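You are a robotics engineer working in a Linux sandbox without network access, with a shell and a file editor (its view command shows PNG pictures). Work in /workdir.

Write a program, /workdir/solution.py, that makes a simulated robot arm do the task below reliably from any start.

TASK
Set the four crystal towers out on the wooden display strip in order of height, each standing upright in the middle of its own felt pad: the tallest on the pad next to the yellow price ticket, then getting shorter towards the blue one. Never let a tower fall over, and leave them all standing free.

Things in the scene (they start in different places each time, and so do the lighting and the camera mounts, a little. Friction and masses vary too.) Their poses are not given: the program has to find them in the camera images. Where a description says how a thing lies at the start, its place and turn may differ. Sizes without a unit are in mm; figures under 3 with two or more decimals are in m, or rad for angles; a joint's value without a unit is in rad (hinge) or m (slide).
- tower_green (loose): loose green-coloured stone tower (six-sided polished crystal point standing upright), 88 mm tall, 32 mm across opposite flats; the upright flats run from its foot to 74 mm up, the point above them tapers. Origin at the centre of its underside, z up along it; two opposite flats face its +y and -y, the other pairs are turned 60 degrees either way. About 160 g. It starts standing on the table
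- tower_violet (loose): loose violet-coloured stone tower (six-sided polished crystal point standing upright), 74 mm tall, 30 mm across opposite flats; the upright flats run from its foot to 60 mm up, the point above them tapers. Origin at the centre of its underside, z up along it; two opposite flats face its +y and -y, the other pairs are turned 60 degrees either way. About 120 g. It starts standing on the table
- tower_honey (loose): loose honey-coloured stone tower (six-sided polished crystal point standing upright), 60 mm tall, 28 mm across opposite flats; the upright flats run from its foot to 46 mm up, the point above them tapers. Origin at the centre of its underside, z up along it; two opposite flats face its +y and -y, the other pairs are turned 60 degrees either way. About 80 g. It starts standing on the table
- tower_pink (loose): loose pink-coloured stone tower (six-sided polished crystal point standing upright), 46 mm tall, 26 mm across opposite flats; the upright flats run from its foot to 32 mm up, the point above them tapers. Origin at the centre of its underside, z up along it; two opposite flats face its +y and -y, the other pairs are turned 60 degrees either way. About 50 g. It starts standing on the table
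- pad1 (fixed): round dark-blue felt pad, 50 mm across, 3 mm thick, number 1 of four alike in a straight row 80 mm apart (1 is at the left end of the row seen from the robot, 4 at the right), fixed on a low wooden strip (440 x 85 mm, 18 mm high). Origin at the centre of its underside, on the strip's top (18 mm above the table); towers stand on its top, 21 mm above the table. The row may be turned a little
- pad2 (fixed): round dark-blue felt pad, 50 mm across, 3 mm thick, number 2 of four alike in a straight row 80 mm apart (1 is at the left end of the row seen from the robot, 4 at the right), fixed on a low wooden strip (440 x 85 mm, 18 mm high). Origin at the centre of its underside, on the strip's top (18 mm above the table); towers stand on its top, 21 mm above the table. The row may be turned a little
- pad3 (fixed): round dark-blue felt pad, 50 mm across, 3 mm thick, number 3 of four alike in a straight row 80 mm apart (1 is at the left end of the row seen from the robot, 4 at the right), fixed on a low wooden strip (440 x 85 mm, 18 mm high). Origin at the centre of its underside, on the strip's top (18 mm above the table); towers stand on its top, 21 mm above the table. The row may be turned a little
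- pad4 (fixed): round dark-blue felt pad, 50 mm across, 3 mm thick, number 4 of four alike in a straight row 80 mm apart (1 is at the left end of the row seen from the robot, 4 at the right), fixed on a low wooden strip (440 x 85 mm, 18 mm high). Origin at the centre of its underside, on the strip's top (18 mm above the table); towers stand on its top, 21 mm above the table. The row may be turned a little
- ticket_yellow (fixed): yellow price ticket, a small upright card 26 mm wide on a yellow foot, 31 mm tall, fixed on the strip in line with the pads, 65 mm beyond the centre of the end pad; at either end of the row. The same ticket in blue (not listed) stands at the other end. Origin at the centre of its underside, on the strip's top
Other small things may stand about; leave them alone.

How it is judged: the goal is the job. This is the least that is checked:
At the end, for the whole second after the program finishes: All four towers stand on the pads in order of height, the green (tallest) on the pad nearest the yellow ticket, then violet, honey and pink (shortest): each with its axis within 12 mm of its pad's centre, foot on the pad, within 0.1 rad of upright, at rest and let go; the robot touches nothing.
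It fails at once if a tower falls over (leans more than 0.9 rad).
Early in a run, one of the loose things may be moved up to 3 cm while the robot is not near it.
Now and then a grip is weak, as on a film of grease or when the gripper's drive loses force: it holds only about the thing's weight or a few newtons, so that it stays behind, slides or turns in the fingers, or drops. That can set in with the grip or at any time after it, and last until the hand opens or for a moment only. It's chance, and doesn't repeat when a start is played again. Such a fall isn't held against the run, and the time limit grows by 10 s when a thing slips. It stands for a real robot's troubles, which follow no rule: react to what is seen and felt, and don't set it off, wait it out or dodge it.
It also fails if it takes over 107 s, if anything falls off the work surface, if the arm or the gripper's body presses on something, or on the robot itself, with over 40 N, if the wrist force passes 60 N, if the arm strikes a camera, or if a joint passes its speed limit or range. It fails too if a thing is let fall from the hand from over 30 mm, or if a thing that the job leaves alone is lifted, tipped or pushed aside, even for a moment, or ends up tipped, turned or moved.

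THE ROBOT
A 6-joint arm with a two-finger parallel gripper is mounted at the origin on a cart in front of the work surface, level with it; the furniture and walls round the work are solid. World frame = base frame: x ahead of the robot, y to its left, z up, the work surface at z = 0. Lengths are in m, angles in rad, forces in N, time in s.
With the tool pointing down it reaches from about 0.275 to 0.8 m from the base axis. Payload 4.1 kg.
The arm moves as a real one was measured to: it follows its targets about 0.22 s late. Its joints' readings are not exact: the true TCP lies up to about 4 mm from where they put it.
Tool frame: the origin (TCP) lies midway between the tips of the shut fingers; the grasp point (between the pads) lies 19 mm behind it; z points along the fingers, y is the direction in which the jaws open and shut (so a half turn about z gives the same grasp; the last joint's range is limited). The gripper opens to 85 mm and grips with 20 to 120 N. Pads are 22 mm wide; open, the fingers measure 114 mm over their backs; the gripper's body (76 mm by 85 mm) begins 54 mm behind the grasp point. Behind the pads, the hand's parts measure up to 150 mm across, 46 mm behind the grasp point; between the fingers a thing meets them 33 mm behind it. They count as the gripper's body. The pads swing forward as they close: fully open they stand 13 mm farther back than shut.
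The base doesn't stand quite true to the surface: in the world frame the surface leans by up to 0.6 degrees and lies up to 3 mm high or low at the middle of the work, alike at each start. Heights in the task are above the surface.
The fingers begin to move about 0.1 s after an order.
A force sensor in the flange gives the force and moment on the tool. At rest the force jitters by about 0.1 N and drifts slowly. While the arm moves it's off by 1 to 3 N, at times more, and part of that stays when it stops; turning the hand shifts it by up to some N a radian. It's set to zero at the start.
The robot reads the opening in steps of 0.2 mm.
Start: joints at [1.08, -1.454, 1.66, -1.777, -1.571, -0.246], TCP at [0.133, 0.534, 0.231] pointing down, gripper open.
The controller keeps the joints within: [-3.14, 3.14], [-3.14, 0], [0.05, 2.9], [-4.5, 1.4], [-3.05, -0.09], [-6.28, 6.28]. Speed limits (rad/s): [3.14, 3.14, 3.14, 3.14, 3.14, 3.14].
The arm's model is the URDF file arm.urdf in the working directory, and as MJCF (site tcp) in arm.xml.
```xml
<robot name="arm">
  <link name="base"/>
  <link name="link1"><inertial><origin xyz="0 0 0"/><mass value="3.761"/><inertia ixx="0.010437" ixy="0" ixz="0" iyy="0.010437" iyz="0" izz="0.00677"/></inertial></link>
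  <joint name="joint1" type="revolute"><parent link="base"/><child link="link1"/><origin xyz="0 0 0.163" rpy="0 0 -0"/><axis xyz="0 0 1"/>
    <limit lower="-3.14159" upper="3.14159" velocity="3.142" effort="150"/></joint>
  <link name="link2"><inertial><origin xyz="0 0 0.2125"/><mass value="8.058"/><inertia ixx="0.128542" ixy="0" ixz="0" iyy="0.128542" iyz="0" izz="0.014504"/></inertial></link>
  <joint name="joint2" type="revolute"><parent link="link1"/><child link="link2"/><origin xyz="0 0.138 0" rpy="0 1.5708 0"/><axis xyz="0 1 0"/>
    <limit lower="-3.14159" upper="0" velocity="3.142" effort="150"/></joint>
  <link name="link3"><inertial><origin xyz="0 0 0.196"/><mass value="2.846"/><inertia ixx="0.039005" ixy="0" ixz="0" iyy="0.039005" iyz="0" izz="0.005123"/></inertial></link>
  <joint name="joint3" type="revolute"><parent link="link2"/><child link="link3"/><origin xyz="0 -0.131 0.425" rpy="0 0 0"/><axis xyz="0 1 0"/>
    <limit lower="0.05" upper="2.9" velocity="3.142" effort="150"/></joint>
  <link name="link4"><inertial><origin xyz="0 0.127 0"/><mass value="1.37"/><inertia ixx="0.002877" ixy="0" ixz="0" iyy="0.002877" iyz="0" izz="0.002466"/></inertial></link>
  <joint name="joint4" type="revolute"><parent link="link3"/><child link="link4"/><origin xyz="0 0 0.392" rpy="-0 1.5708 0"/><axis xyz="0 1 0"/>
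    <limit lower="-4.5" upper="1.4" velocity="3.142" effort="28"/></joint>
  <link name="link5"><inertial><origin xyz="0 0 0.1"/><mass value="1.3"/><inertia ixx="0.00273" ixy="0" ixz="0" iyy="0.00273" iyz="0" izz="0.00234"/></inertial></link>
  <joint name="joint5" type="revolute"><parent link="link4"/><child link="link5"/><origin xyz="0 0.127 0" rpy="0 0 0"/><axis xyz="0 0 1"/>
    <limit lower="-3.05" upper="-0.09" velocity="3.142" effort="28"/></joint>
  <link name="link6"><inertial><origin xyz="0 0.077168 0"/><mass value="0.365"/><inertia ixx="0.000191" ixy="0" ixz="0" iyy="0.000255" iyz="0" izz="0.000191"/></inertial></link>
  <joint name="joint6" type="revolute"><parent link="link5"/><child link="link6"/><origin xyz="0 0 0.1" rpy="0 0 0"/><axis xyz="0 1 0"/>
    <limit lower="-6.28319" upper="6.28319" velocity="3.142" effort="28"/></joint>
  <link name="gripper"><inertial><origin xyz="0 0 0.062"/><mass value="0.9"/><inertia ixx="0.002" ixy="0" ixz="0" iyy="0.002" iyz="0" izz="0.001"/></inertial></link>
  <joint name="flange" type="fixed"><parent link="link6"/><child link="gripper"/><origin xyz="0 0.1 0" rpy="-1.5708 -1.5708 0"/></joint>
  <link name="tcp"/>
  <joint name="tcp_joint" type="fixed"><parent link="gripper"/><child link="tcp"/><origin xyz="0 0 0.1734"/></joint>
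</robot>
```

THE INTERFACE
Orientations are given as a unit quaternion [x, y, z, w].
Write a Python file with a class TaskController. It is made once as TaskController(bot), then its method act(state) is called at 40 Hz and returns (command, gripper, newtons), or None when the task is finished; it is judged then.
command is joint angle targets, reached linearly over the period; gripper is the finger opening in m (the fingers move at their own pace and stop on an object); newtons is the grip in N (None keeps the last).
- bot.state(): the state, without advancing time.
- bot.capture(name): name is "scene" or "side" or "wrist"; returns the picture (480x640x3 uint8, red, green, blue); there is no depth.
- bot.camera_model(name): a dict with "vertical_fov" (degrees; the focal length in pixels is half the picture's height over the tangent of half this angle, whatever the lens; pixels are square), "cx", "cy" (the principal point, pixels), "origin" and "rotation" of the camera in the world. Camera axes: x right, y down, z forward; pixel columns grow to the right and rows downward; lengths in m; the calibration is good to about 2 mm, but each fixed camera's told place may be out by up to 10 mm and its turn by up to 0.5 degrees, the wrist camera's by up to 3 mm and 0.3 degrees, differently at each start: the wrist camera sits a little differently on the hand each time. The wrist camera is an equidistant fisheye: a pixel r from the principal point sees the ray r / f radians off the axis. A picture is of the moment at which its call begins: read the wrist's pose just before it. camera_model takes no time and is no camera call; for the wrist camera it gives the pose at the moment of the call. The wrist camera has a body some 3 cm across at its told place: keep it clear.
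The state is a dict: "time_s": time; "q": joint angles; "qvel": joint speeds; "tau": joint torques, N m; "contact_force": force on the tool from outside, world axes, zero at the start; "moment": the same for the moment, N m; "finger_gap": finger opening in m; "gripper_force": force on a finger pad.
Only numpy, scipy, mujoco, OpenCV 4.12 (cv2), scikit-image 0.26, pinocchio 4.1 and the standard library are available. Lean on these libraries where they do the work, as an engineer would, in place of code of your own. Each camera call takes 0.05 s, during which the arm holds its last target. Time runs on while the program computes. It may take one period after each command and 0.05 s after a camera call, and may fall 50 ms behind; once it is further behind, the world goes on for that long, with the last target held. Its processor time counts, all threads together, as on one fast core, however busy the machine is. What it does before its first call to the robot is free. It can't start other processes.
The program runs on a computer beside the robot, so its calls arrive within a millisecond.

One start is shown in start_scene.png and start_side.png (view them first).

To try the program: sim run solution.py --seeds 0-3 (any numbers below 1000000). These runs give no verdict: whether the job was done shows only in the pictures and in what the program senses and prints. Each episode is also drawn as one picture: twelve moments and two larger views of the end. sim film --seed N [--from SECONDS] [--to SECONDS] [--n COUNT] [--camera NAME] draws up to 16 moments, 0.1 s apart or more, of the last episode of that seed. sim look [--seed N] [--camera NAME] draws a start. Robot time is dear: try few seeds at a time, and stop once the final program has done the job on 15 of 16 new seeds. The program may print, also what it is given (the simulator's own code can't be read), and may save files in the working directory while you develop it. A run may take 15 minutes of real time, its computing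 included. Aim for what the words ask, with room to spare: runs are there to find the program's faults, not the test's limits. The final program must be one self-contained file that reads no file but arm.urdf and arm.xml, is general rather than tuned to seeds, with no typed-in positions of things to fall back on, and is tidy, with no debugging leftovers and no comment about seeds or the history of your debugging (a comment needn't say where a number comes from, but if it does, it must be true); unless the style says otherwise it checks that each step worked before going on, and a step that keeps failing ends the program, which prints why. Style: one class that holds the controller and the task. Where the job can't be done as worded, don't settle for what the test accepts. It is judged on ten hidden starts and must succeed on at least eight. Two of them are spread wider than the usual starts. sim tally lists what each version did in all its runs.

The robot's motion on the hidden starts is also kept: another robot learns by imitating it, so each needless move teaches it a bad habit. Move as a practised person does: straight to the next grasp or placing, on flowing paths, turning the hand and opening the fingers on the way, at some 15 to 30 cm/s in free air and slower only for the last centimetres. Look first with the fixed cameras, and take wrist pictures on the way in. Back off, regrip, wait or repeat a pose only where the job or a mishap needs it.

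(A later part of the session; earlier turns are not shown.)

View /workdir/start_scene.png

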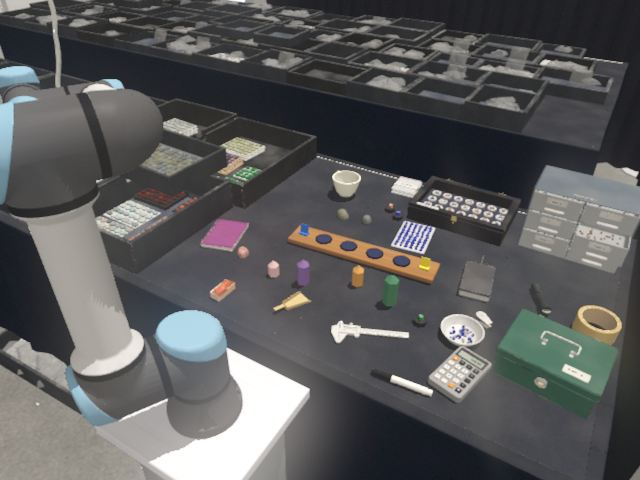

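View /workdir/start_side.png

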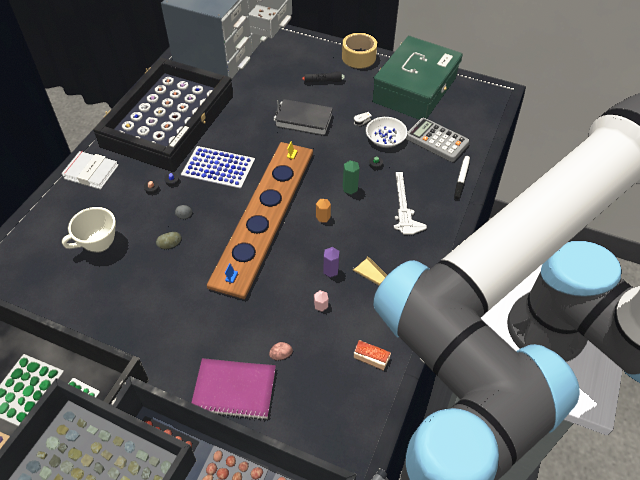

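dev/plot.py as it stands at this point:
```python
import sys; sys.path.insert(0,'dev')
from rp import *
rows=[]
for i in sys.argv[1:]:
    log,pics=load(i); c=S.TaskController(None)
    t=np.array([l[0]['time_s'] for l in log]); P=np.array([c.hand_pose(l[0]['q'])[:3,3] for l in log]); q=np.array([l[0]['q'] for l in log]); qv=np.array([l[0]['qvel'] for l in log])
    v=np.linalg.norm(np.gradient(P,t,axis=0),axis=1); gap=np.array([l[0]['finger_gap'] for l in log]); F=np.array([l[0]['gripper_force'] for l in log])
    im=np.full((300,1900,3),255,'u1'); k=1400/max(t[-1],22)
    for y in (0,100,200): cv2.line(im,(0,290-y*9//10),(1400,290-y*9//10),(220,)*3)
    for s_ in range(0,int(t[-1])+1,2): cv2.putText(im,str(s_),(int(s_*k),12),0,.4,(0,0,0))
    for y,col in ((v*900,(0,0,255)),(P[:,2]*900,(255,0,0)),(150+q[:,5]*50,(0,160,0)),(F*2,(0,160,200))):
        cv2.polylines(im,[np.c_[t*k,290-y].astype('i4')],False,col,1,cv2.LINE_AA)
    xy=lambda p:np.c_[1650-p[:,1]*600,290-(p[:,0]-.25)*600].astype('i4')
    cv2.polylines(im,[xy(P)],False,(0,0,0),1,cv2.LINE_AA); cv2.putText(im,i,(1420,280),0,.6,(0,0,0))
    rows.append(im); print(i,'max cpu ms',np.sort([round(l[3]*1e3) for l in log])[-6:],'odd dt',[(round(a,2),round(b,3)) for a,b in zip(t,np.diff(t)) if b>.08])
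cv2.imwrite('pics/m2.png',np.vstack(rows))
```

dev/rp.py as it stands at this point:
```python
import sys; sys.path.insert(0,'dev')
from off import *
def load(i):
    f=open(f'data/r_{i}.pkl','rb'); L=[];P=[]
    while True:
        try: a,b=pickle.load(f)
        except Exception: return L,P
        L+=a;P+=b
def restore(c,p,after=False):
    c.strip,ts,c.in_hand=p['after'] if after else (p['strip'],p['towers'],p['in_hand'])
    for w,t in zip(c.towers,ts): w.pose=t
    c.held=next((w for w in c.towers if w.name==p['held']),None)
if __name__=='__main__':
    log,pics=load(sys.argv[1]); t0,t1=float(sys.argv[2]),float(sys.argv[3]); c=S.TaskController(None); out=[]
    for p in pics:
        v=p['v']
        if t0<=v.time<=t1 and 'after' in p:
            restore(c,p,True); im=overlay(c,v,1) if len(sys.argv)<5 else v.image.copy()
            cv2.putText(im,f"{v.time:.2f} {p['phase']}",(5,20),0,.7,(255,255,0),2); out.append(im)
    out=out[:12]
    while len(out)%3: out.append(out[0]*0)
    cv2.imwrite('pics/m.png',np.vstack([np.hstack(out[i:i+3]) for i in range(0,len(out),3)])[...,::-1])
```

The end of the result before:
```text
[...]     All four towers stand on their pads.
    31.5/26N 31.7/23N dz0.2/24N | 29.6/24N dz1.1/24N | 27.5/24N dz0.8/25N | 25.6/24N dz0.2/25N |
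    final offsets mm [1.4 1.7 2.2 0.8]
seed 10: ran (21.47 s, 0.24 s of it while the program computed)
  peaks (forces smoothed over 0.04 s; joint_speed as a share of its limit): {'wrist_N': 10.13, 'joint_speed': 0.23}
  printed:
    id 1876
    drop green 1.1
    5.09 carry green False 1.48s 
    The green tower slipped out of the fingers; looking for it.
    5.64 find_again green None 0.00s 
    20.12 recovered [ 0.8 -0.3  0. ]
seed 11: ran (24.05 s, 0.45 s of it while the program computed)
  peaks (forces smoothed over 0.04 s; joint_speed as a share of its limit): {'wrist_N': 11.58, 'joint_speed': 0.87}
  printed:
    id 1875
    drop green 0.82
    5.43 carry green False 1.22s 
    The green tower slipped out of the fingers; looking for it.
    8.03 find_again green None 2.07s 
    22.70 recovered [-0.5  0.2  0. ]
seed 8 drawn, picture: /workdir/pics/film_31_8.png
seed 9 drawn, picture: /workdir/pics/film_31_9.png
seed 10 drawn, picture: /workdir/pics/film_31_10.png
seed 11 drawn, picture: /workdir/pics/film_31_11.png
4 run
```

```bash
cd /workdir; python3 dev/plot.py 1871 1872 1876 1875; python3 dev/rp.py 1871 9.3 16.5; sim film --seed 8 --from 9 --to 17.5 --n 16 --camera side
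```

View /workdir/pics/m2.png

View /workdir/pics/m.png

View /workdir/pics/part_0_8.png

```text
1871 max cpu ms [ 28  31  34 221 235 254] odd dt [(np.float64(0.0), np.float64(0.358)), (np.float64(10.11), np.float64(0.325)), (np.float64(11.66), np.float64(0.283))]
1872 max cpu ms [ 35  40  42  51 135 244] odd dt [(np.float64(0.0), np.float64(0.367)), (np.float64(5.54), np.float64(0.275))]
1876 max cpu ms [ 26  27  28  31 140 243] odd dt [(np.float64(0.0), np.float64(0.367)), (np.float64(5.64), np.float64(0.275))]
1875 max cpu ms [ 43  47  49 201 241 317] odd dt [(np.float64(0.0), np.float64(0.358)), (np.float64(5.96), np.float64(0.392)), (np.float64(8.02), np.float64(0.275))]
picture: /workdir/pics/part_2_8.png
```

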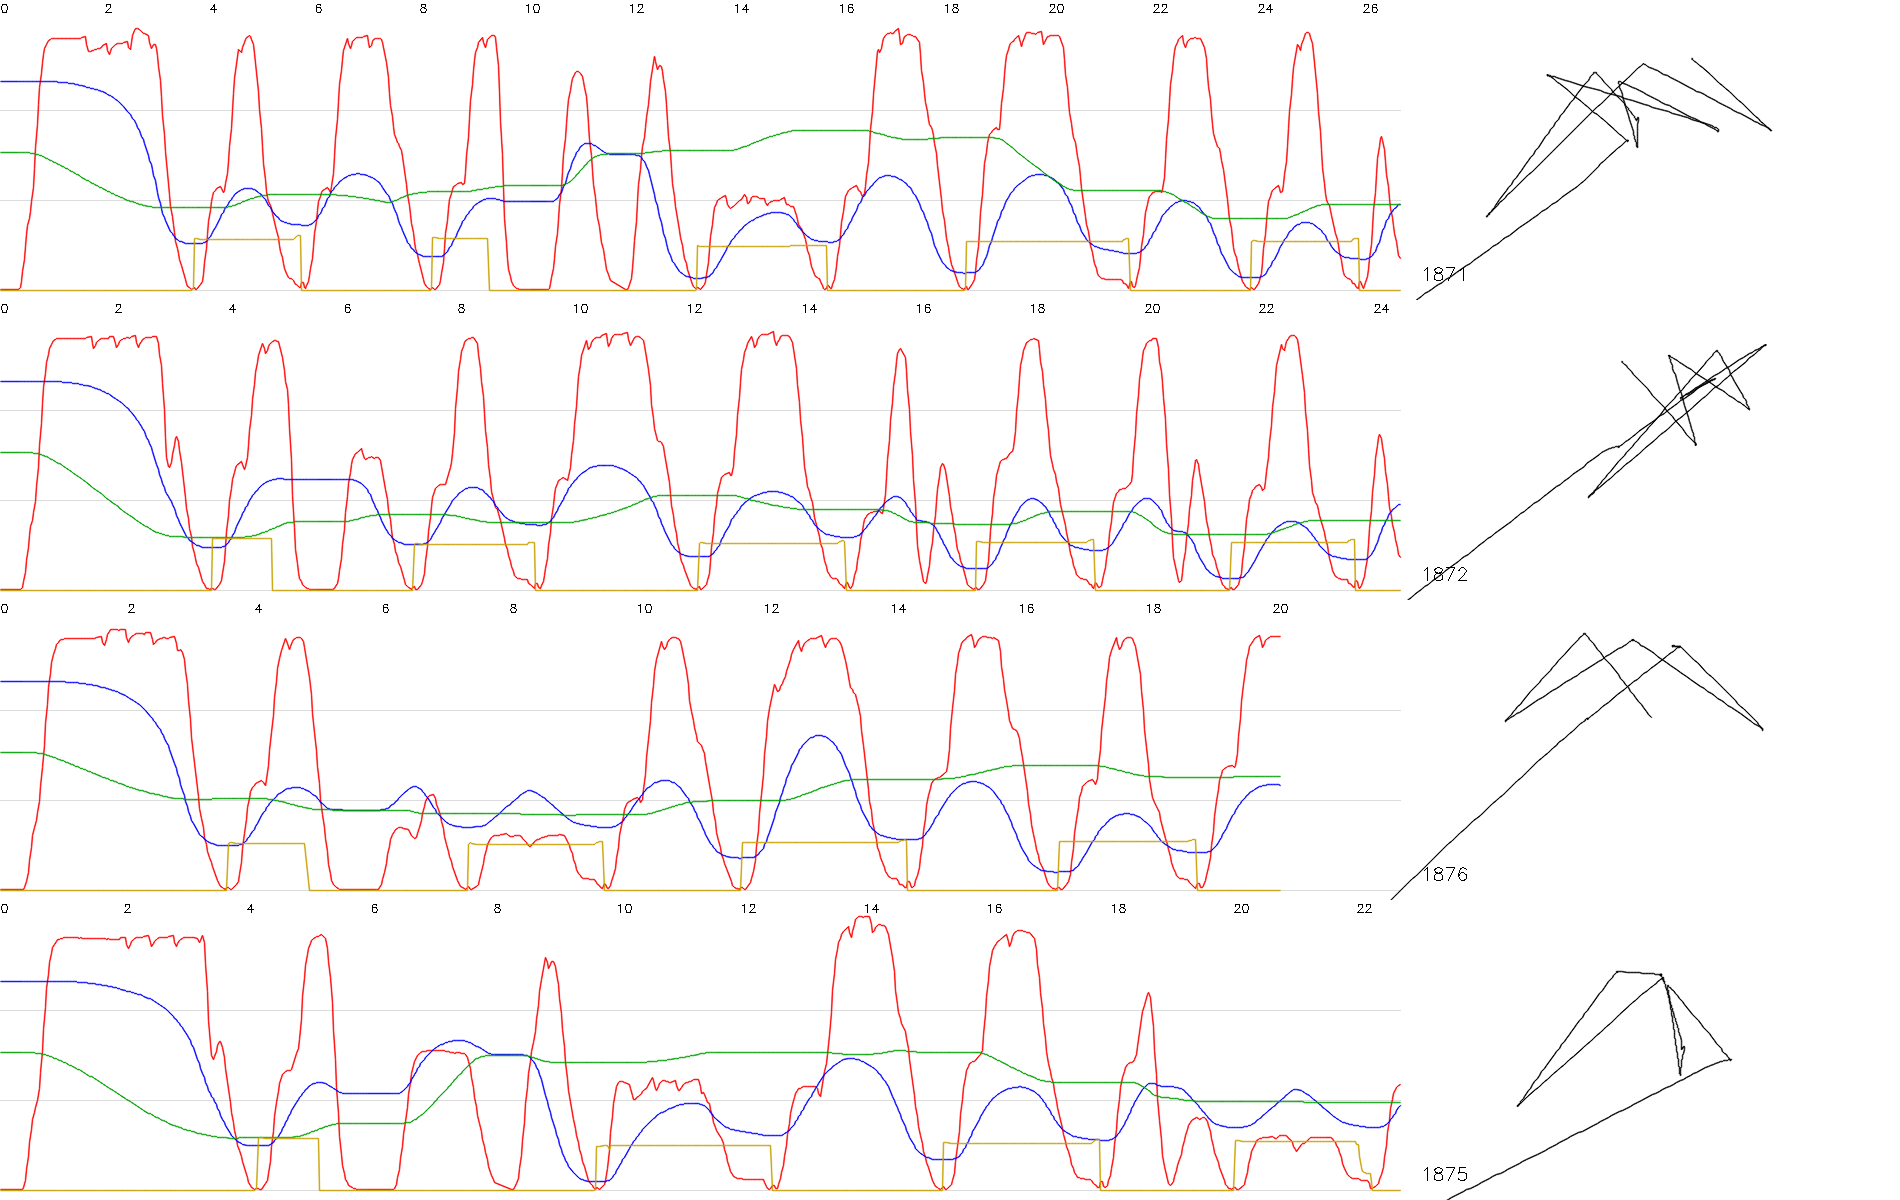

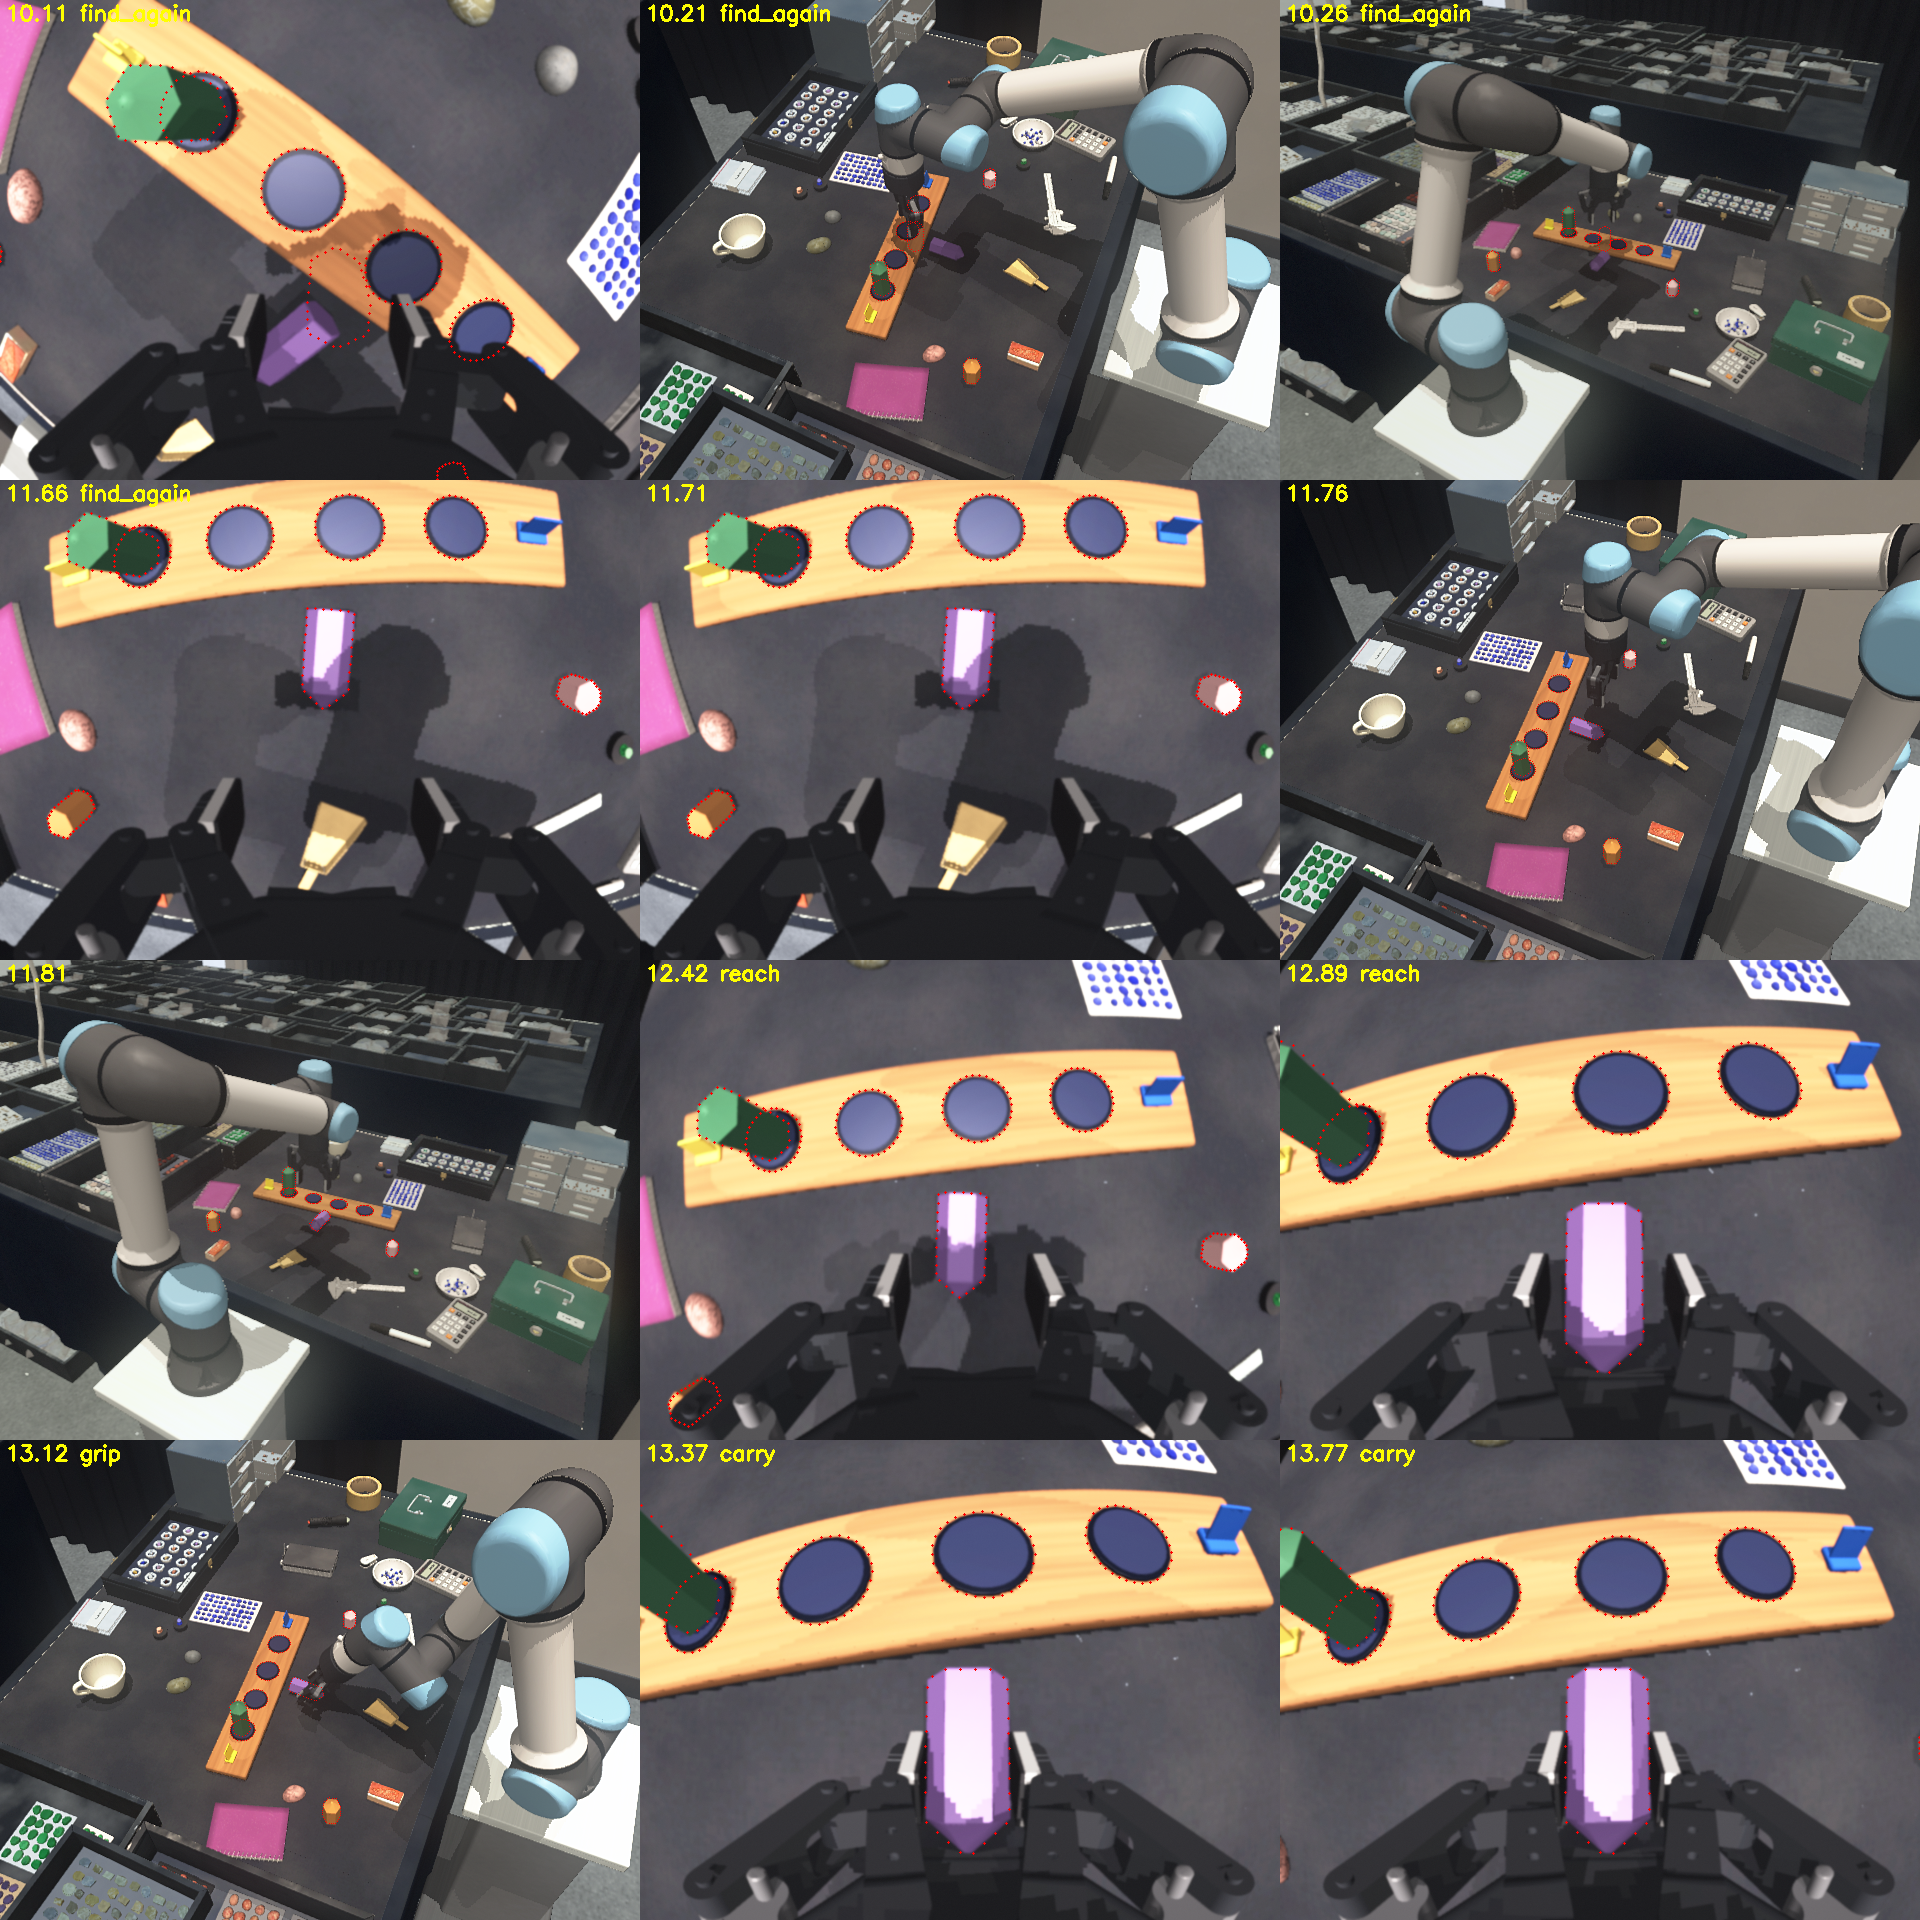

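```text
The path /workdir/pics/part_0_8.png does not exist. Please provide a valid path.
```

```bash
cd /workdir; python3 dev/rp.py 1875 9.5 19.5; python3 - <<'E'
import sys; sys.path.insert(0,'dev')
from rp import *
c=S.TaskController(None); out=[]
for i,ts in ((1872,(1.9,2.9)),(1872,(14.5,16)),(1872,(18.5,20.2)),(1875,(2.6,3.7))):
    log,pics=load(i)
    for p in pics:
        v=p['v']
        if ts[0]<v.time<ts[1] and v.name=='wrist':
            restore(c,p,True); im=overlay(c,v,1,True); cv2.putText(im,f"{i} {v.time:.2f} {p['phase']}",(5,20),0,.7,(255,255,0),2); out.append(im)
while len(out)%4: out.append(out[0]*0)
cv2.imwrite('pics/m2.png',cv2.resize(np.vstack([np.hstack(out[i:i+4]) for i in range(0,len(out),4)]),None,fx=.75,fy=.75,interpolation=cv2.INTER_AREA)[...,::-1])
log,pics=load(1875)
for p in pics:
    if 9<p['v'].time<20 and p['v'].name=='wrist':
        st,ts,ih=p['after']; print(round(p['v'].time,2),p['phase'],st[:3,3]*1e3,ts[0][:3,3]*1e3,ts[0][:3,2],ih[:3,3]*1e3)
E
```

View /workdir/pics/m2.png

View /workdir/pics/m.png

```text
9.22 reach [619.6312  94.7598  19.0953] [522.2858 -53.8499  15.1074] [-0.9997  0.0264  0.    ] [ 0.5483  0.     47.6635]
9.72 carry [619.7814  94.8578  20.2744] [527.418  -55.1927   3.8994] [-0.9988  0.0314 -0.0386] [32.8196  0.8007 26.983 ]
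10.12 carry [619.8044  94.5601  21.3326] [527.5425 -55.3436  31.131 ] [-0.9988  0.0316 -0.0377] [32.8196  0.8007 26.983 ]
10.5 carry [619.3656  94.3523  19.979 ] [539.62   -52.8064  61.0537] [-0.9928  0.0075  0.1196] [32.8196  0.8007 26.983 ]
10.88 carry [618.1248  94.886   19.9781] [567.5269 -40.6761  60.3833] [-0.8017 -0.0499  0.5956] [32.8196  0.8007 26.983 ]
11.25 carry [617.3221  95.2874  20.7077] [588.3944 -29.3057  54.698 ] [-0.3471 -0.0424  0.9369] [32.8196  0.8007 26.983 ]
11.62 carry [616.3088  95.5467  20.7508] [597.4969 -23.0526  36.1842] [-0.0062 -0.0016  1.    ] [32.8196  0.8007 26.983 ]
13.3 reach [615.712   95.7512  21.9228] [606.6087 -18.12    23.0957] [0. 0. 1.] [32.8196  0.8007 26.983 ]
13.68 reach [615.6461  96.5951  20.8693] [606.6087 -18.12    23.0957] [0. 0. 1.] [32.8196  0.8007 26.983 ]
14.03 reach [617.0878  96.1119  21.2786] [608.7521 -18.7067  22.6259] [0. 0. 1.] [32.8196  0.8007 26.983 ]
14.4 reach [619.7575  96.6345  22.7642] [608.7521 -18.7067  22.6259] [0. 0. 1.] [32.8196  0.8007 26.983 ]
14.75 reach [619.7575  96.6345  22.7642] [608.7521 -18.7067  22.6259] [0. 0. 1.] [32.8196  0.8007 26.983 ]
15.35 carry [619.7575  96.6345  22.7642] [608.7521 -18.7067  22.6259] [0. 0. 1.] [-0.1138  0.     33.416 ]
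15.8 carry [619.7575  96.6345  22.7642] [608.7521 -18.7067  22.6259] [0. 0. 1.] [-0.1138  0.     33.416 ]
16.25 carry [622.007   93.9807  24.7068] [608.7521 -18.7067  22.6259] [0. 0. 1.] [-0.1138  0.     33.416 ]
16.7 carry [621.7276  93.3899  23.2315] [608.7521 -18.7067  22.6259] [0. 0. 1.] [-0.1138  0.     33.416 ]
17.15 carry [619.3702  95.0889  21.6031] [608.7521 -18.7067  22.6259] [0. 0. 1.] [-0.1138  0.     33.416 ]
18.45 reach [619.1616  93.8363  23.4137] [608.7521 -18.7067  22.6259] [0. 0. 1.] [-0.1138  0.     33.416 ]
18.88 reach [619.2276  94.1293  21.9133] [608.472  -18.6228  23.4621] [0. 0. 1.] [-0.1138  0.     33.416 ]
19.32 reach [619.0703  94.5267  20.8819] [608.3484 -18.2921  22.4825] [0. 0. 1.] [-0.1138  0.     33.416 ]
```

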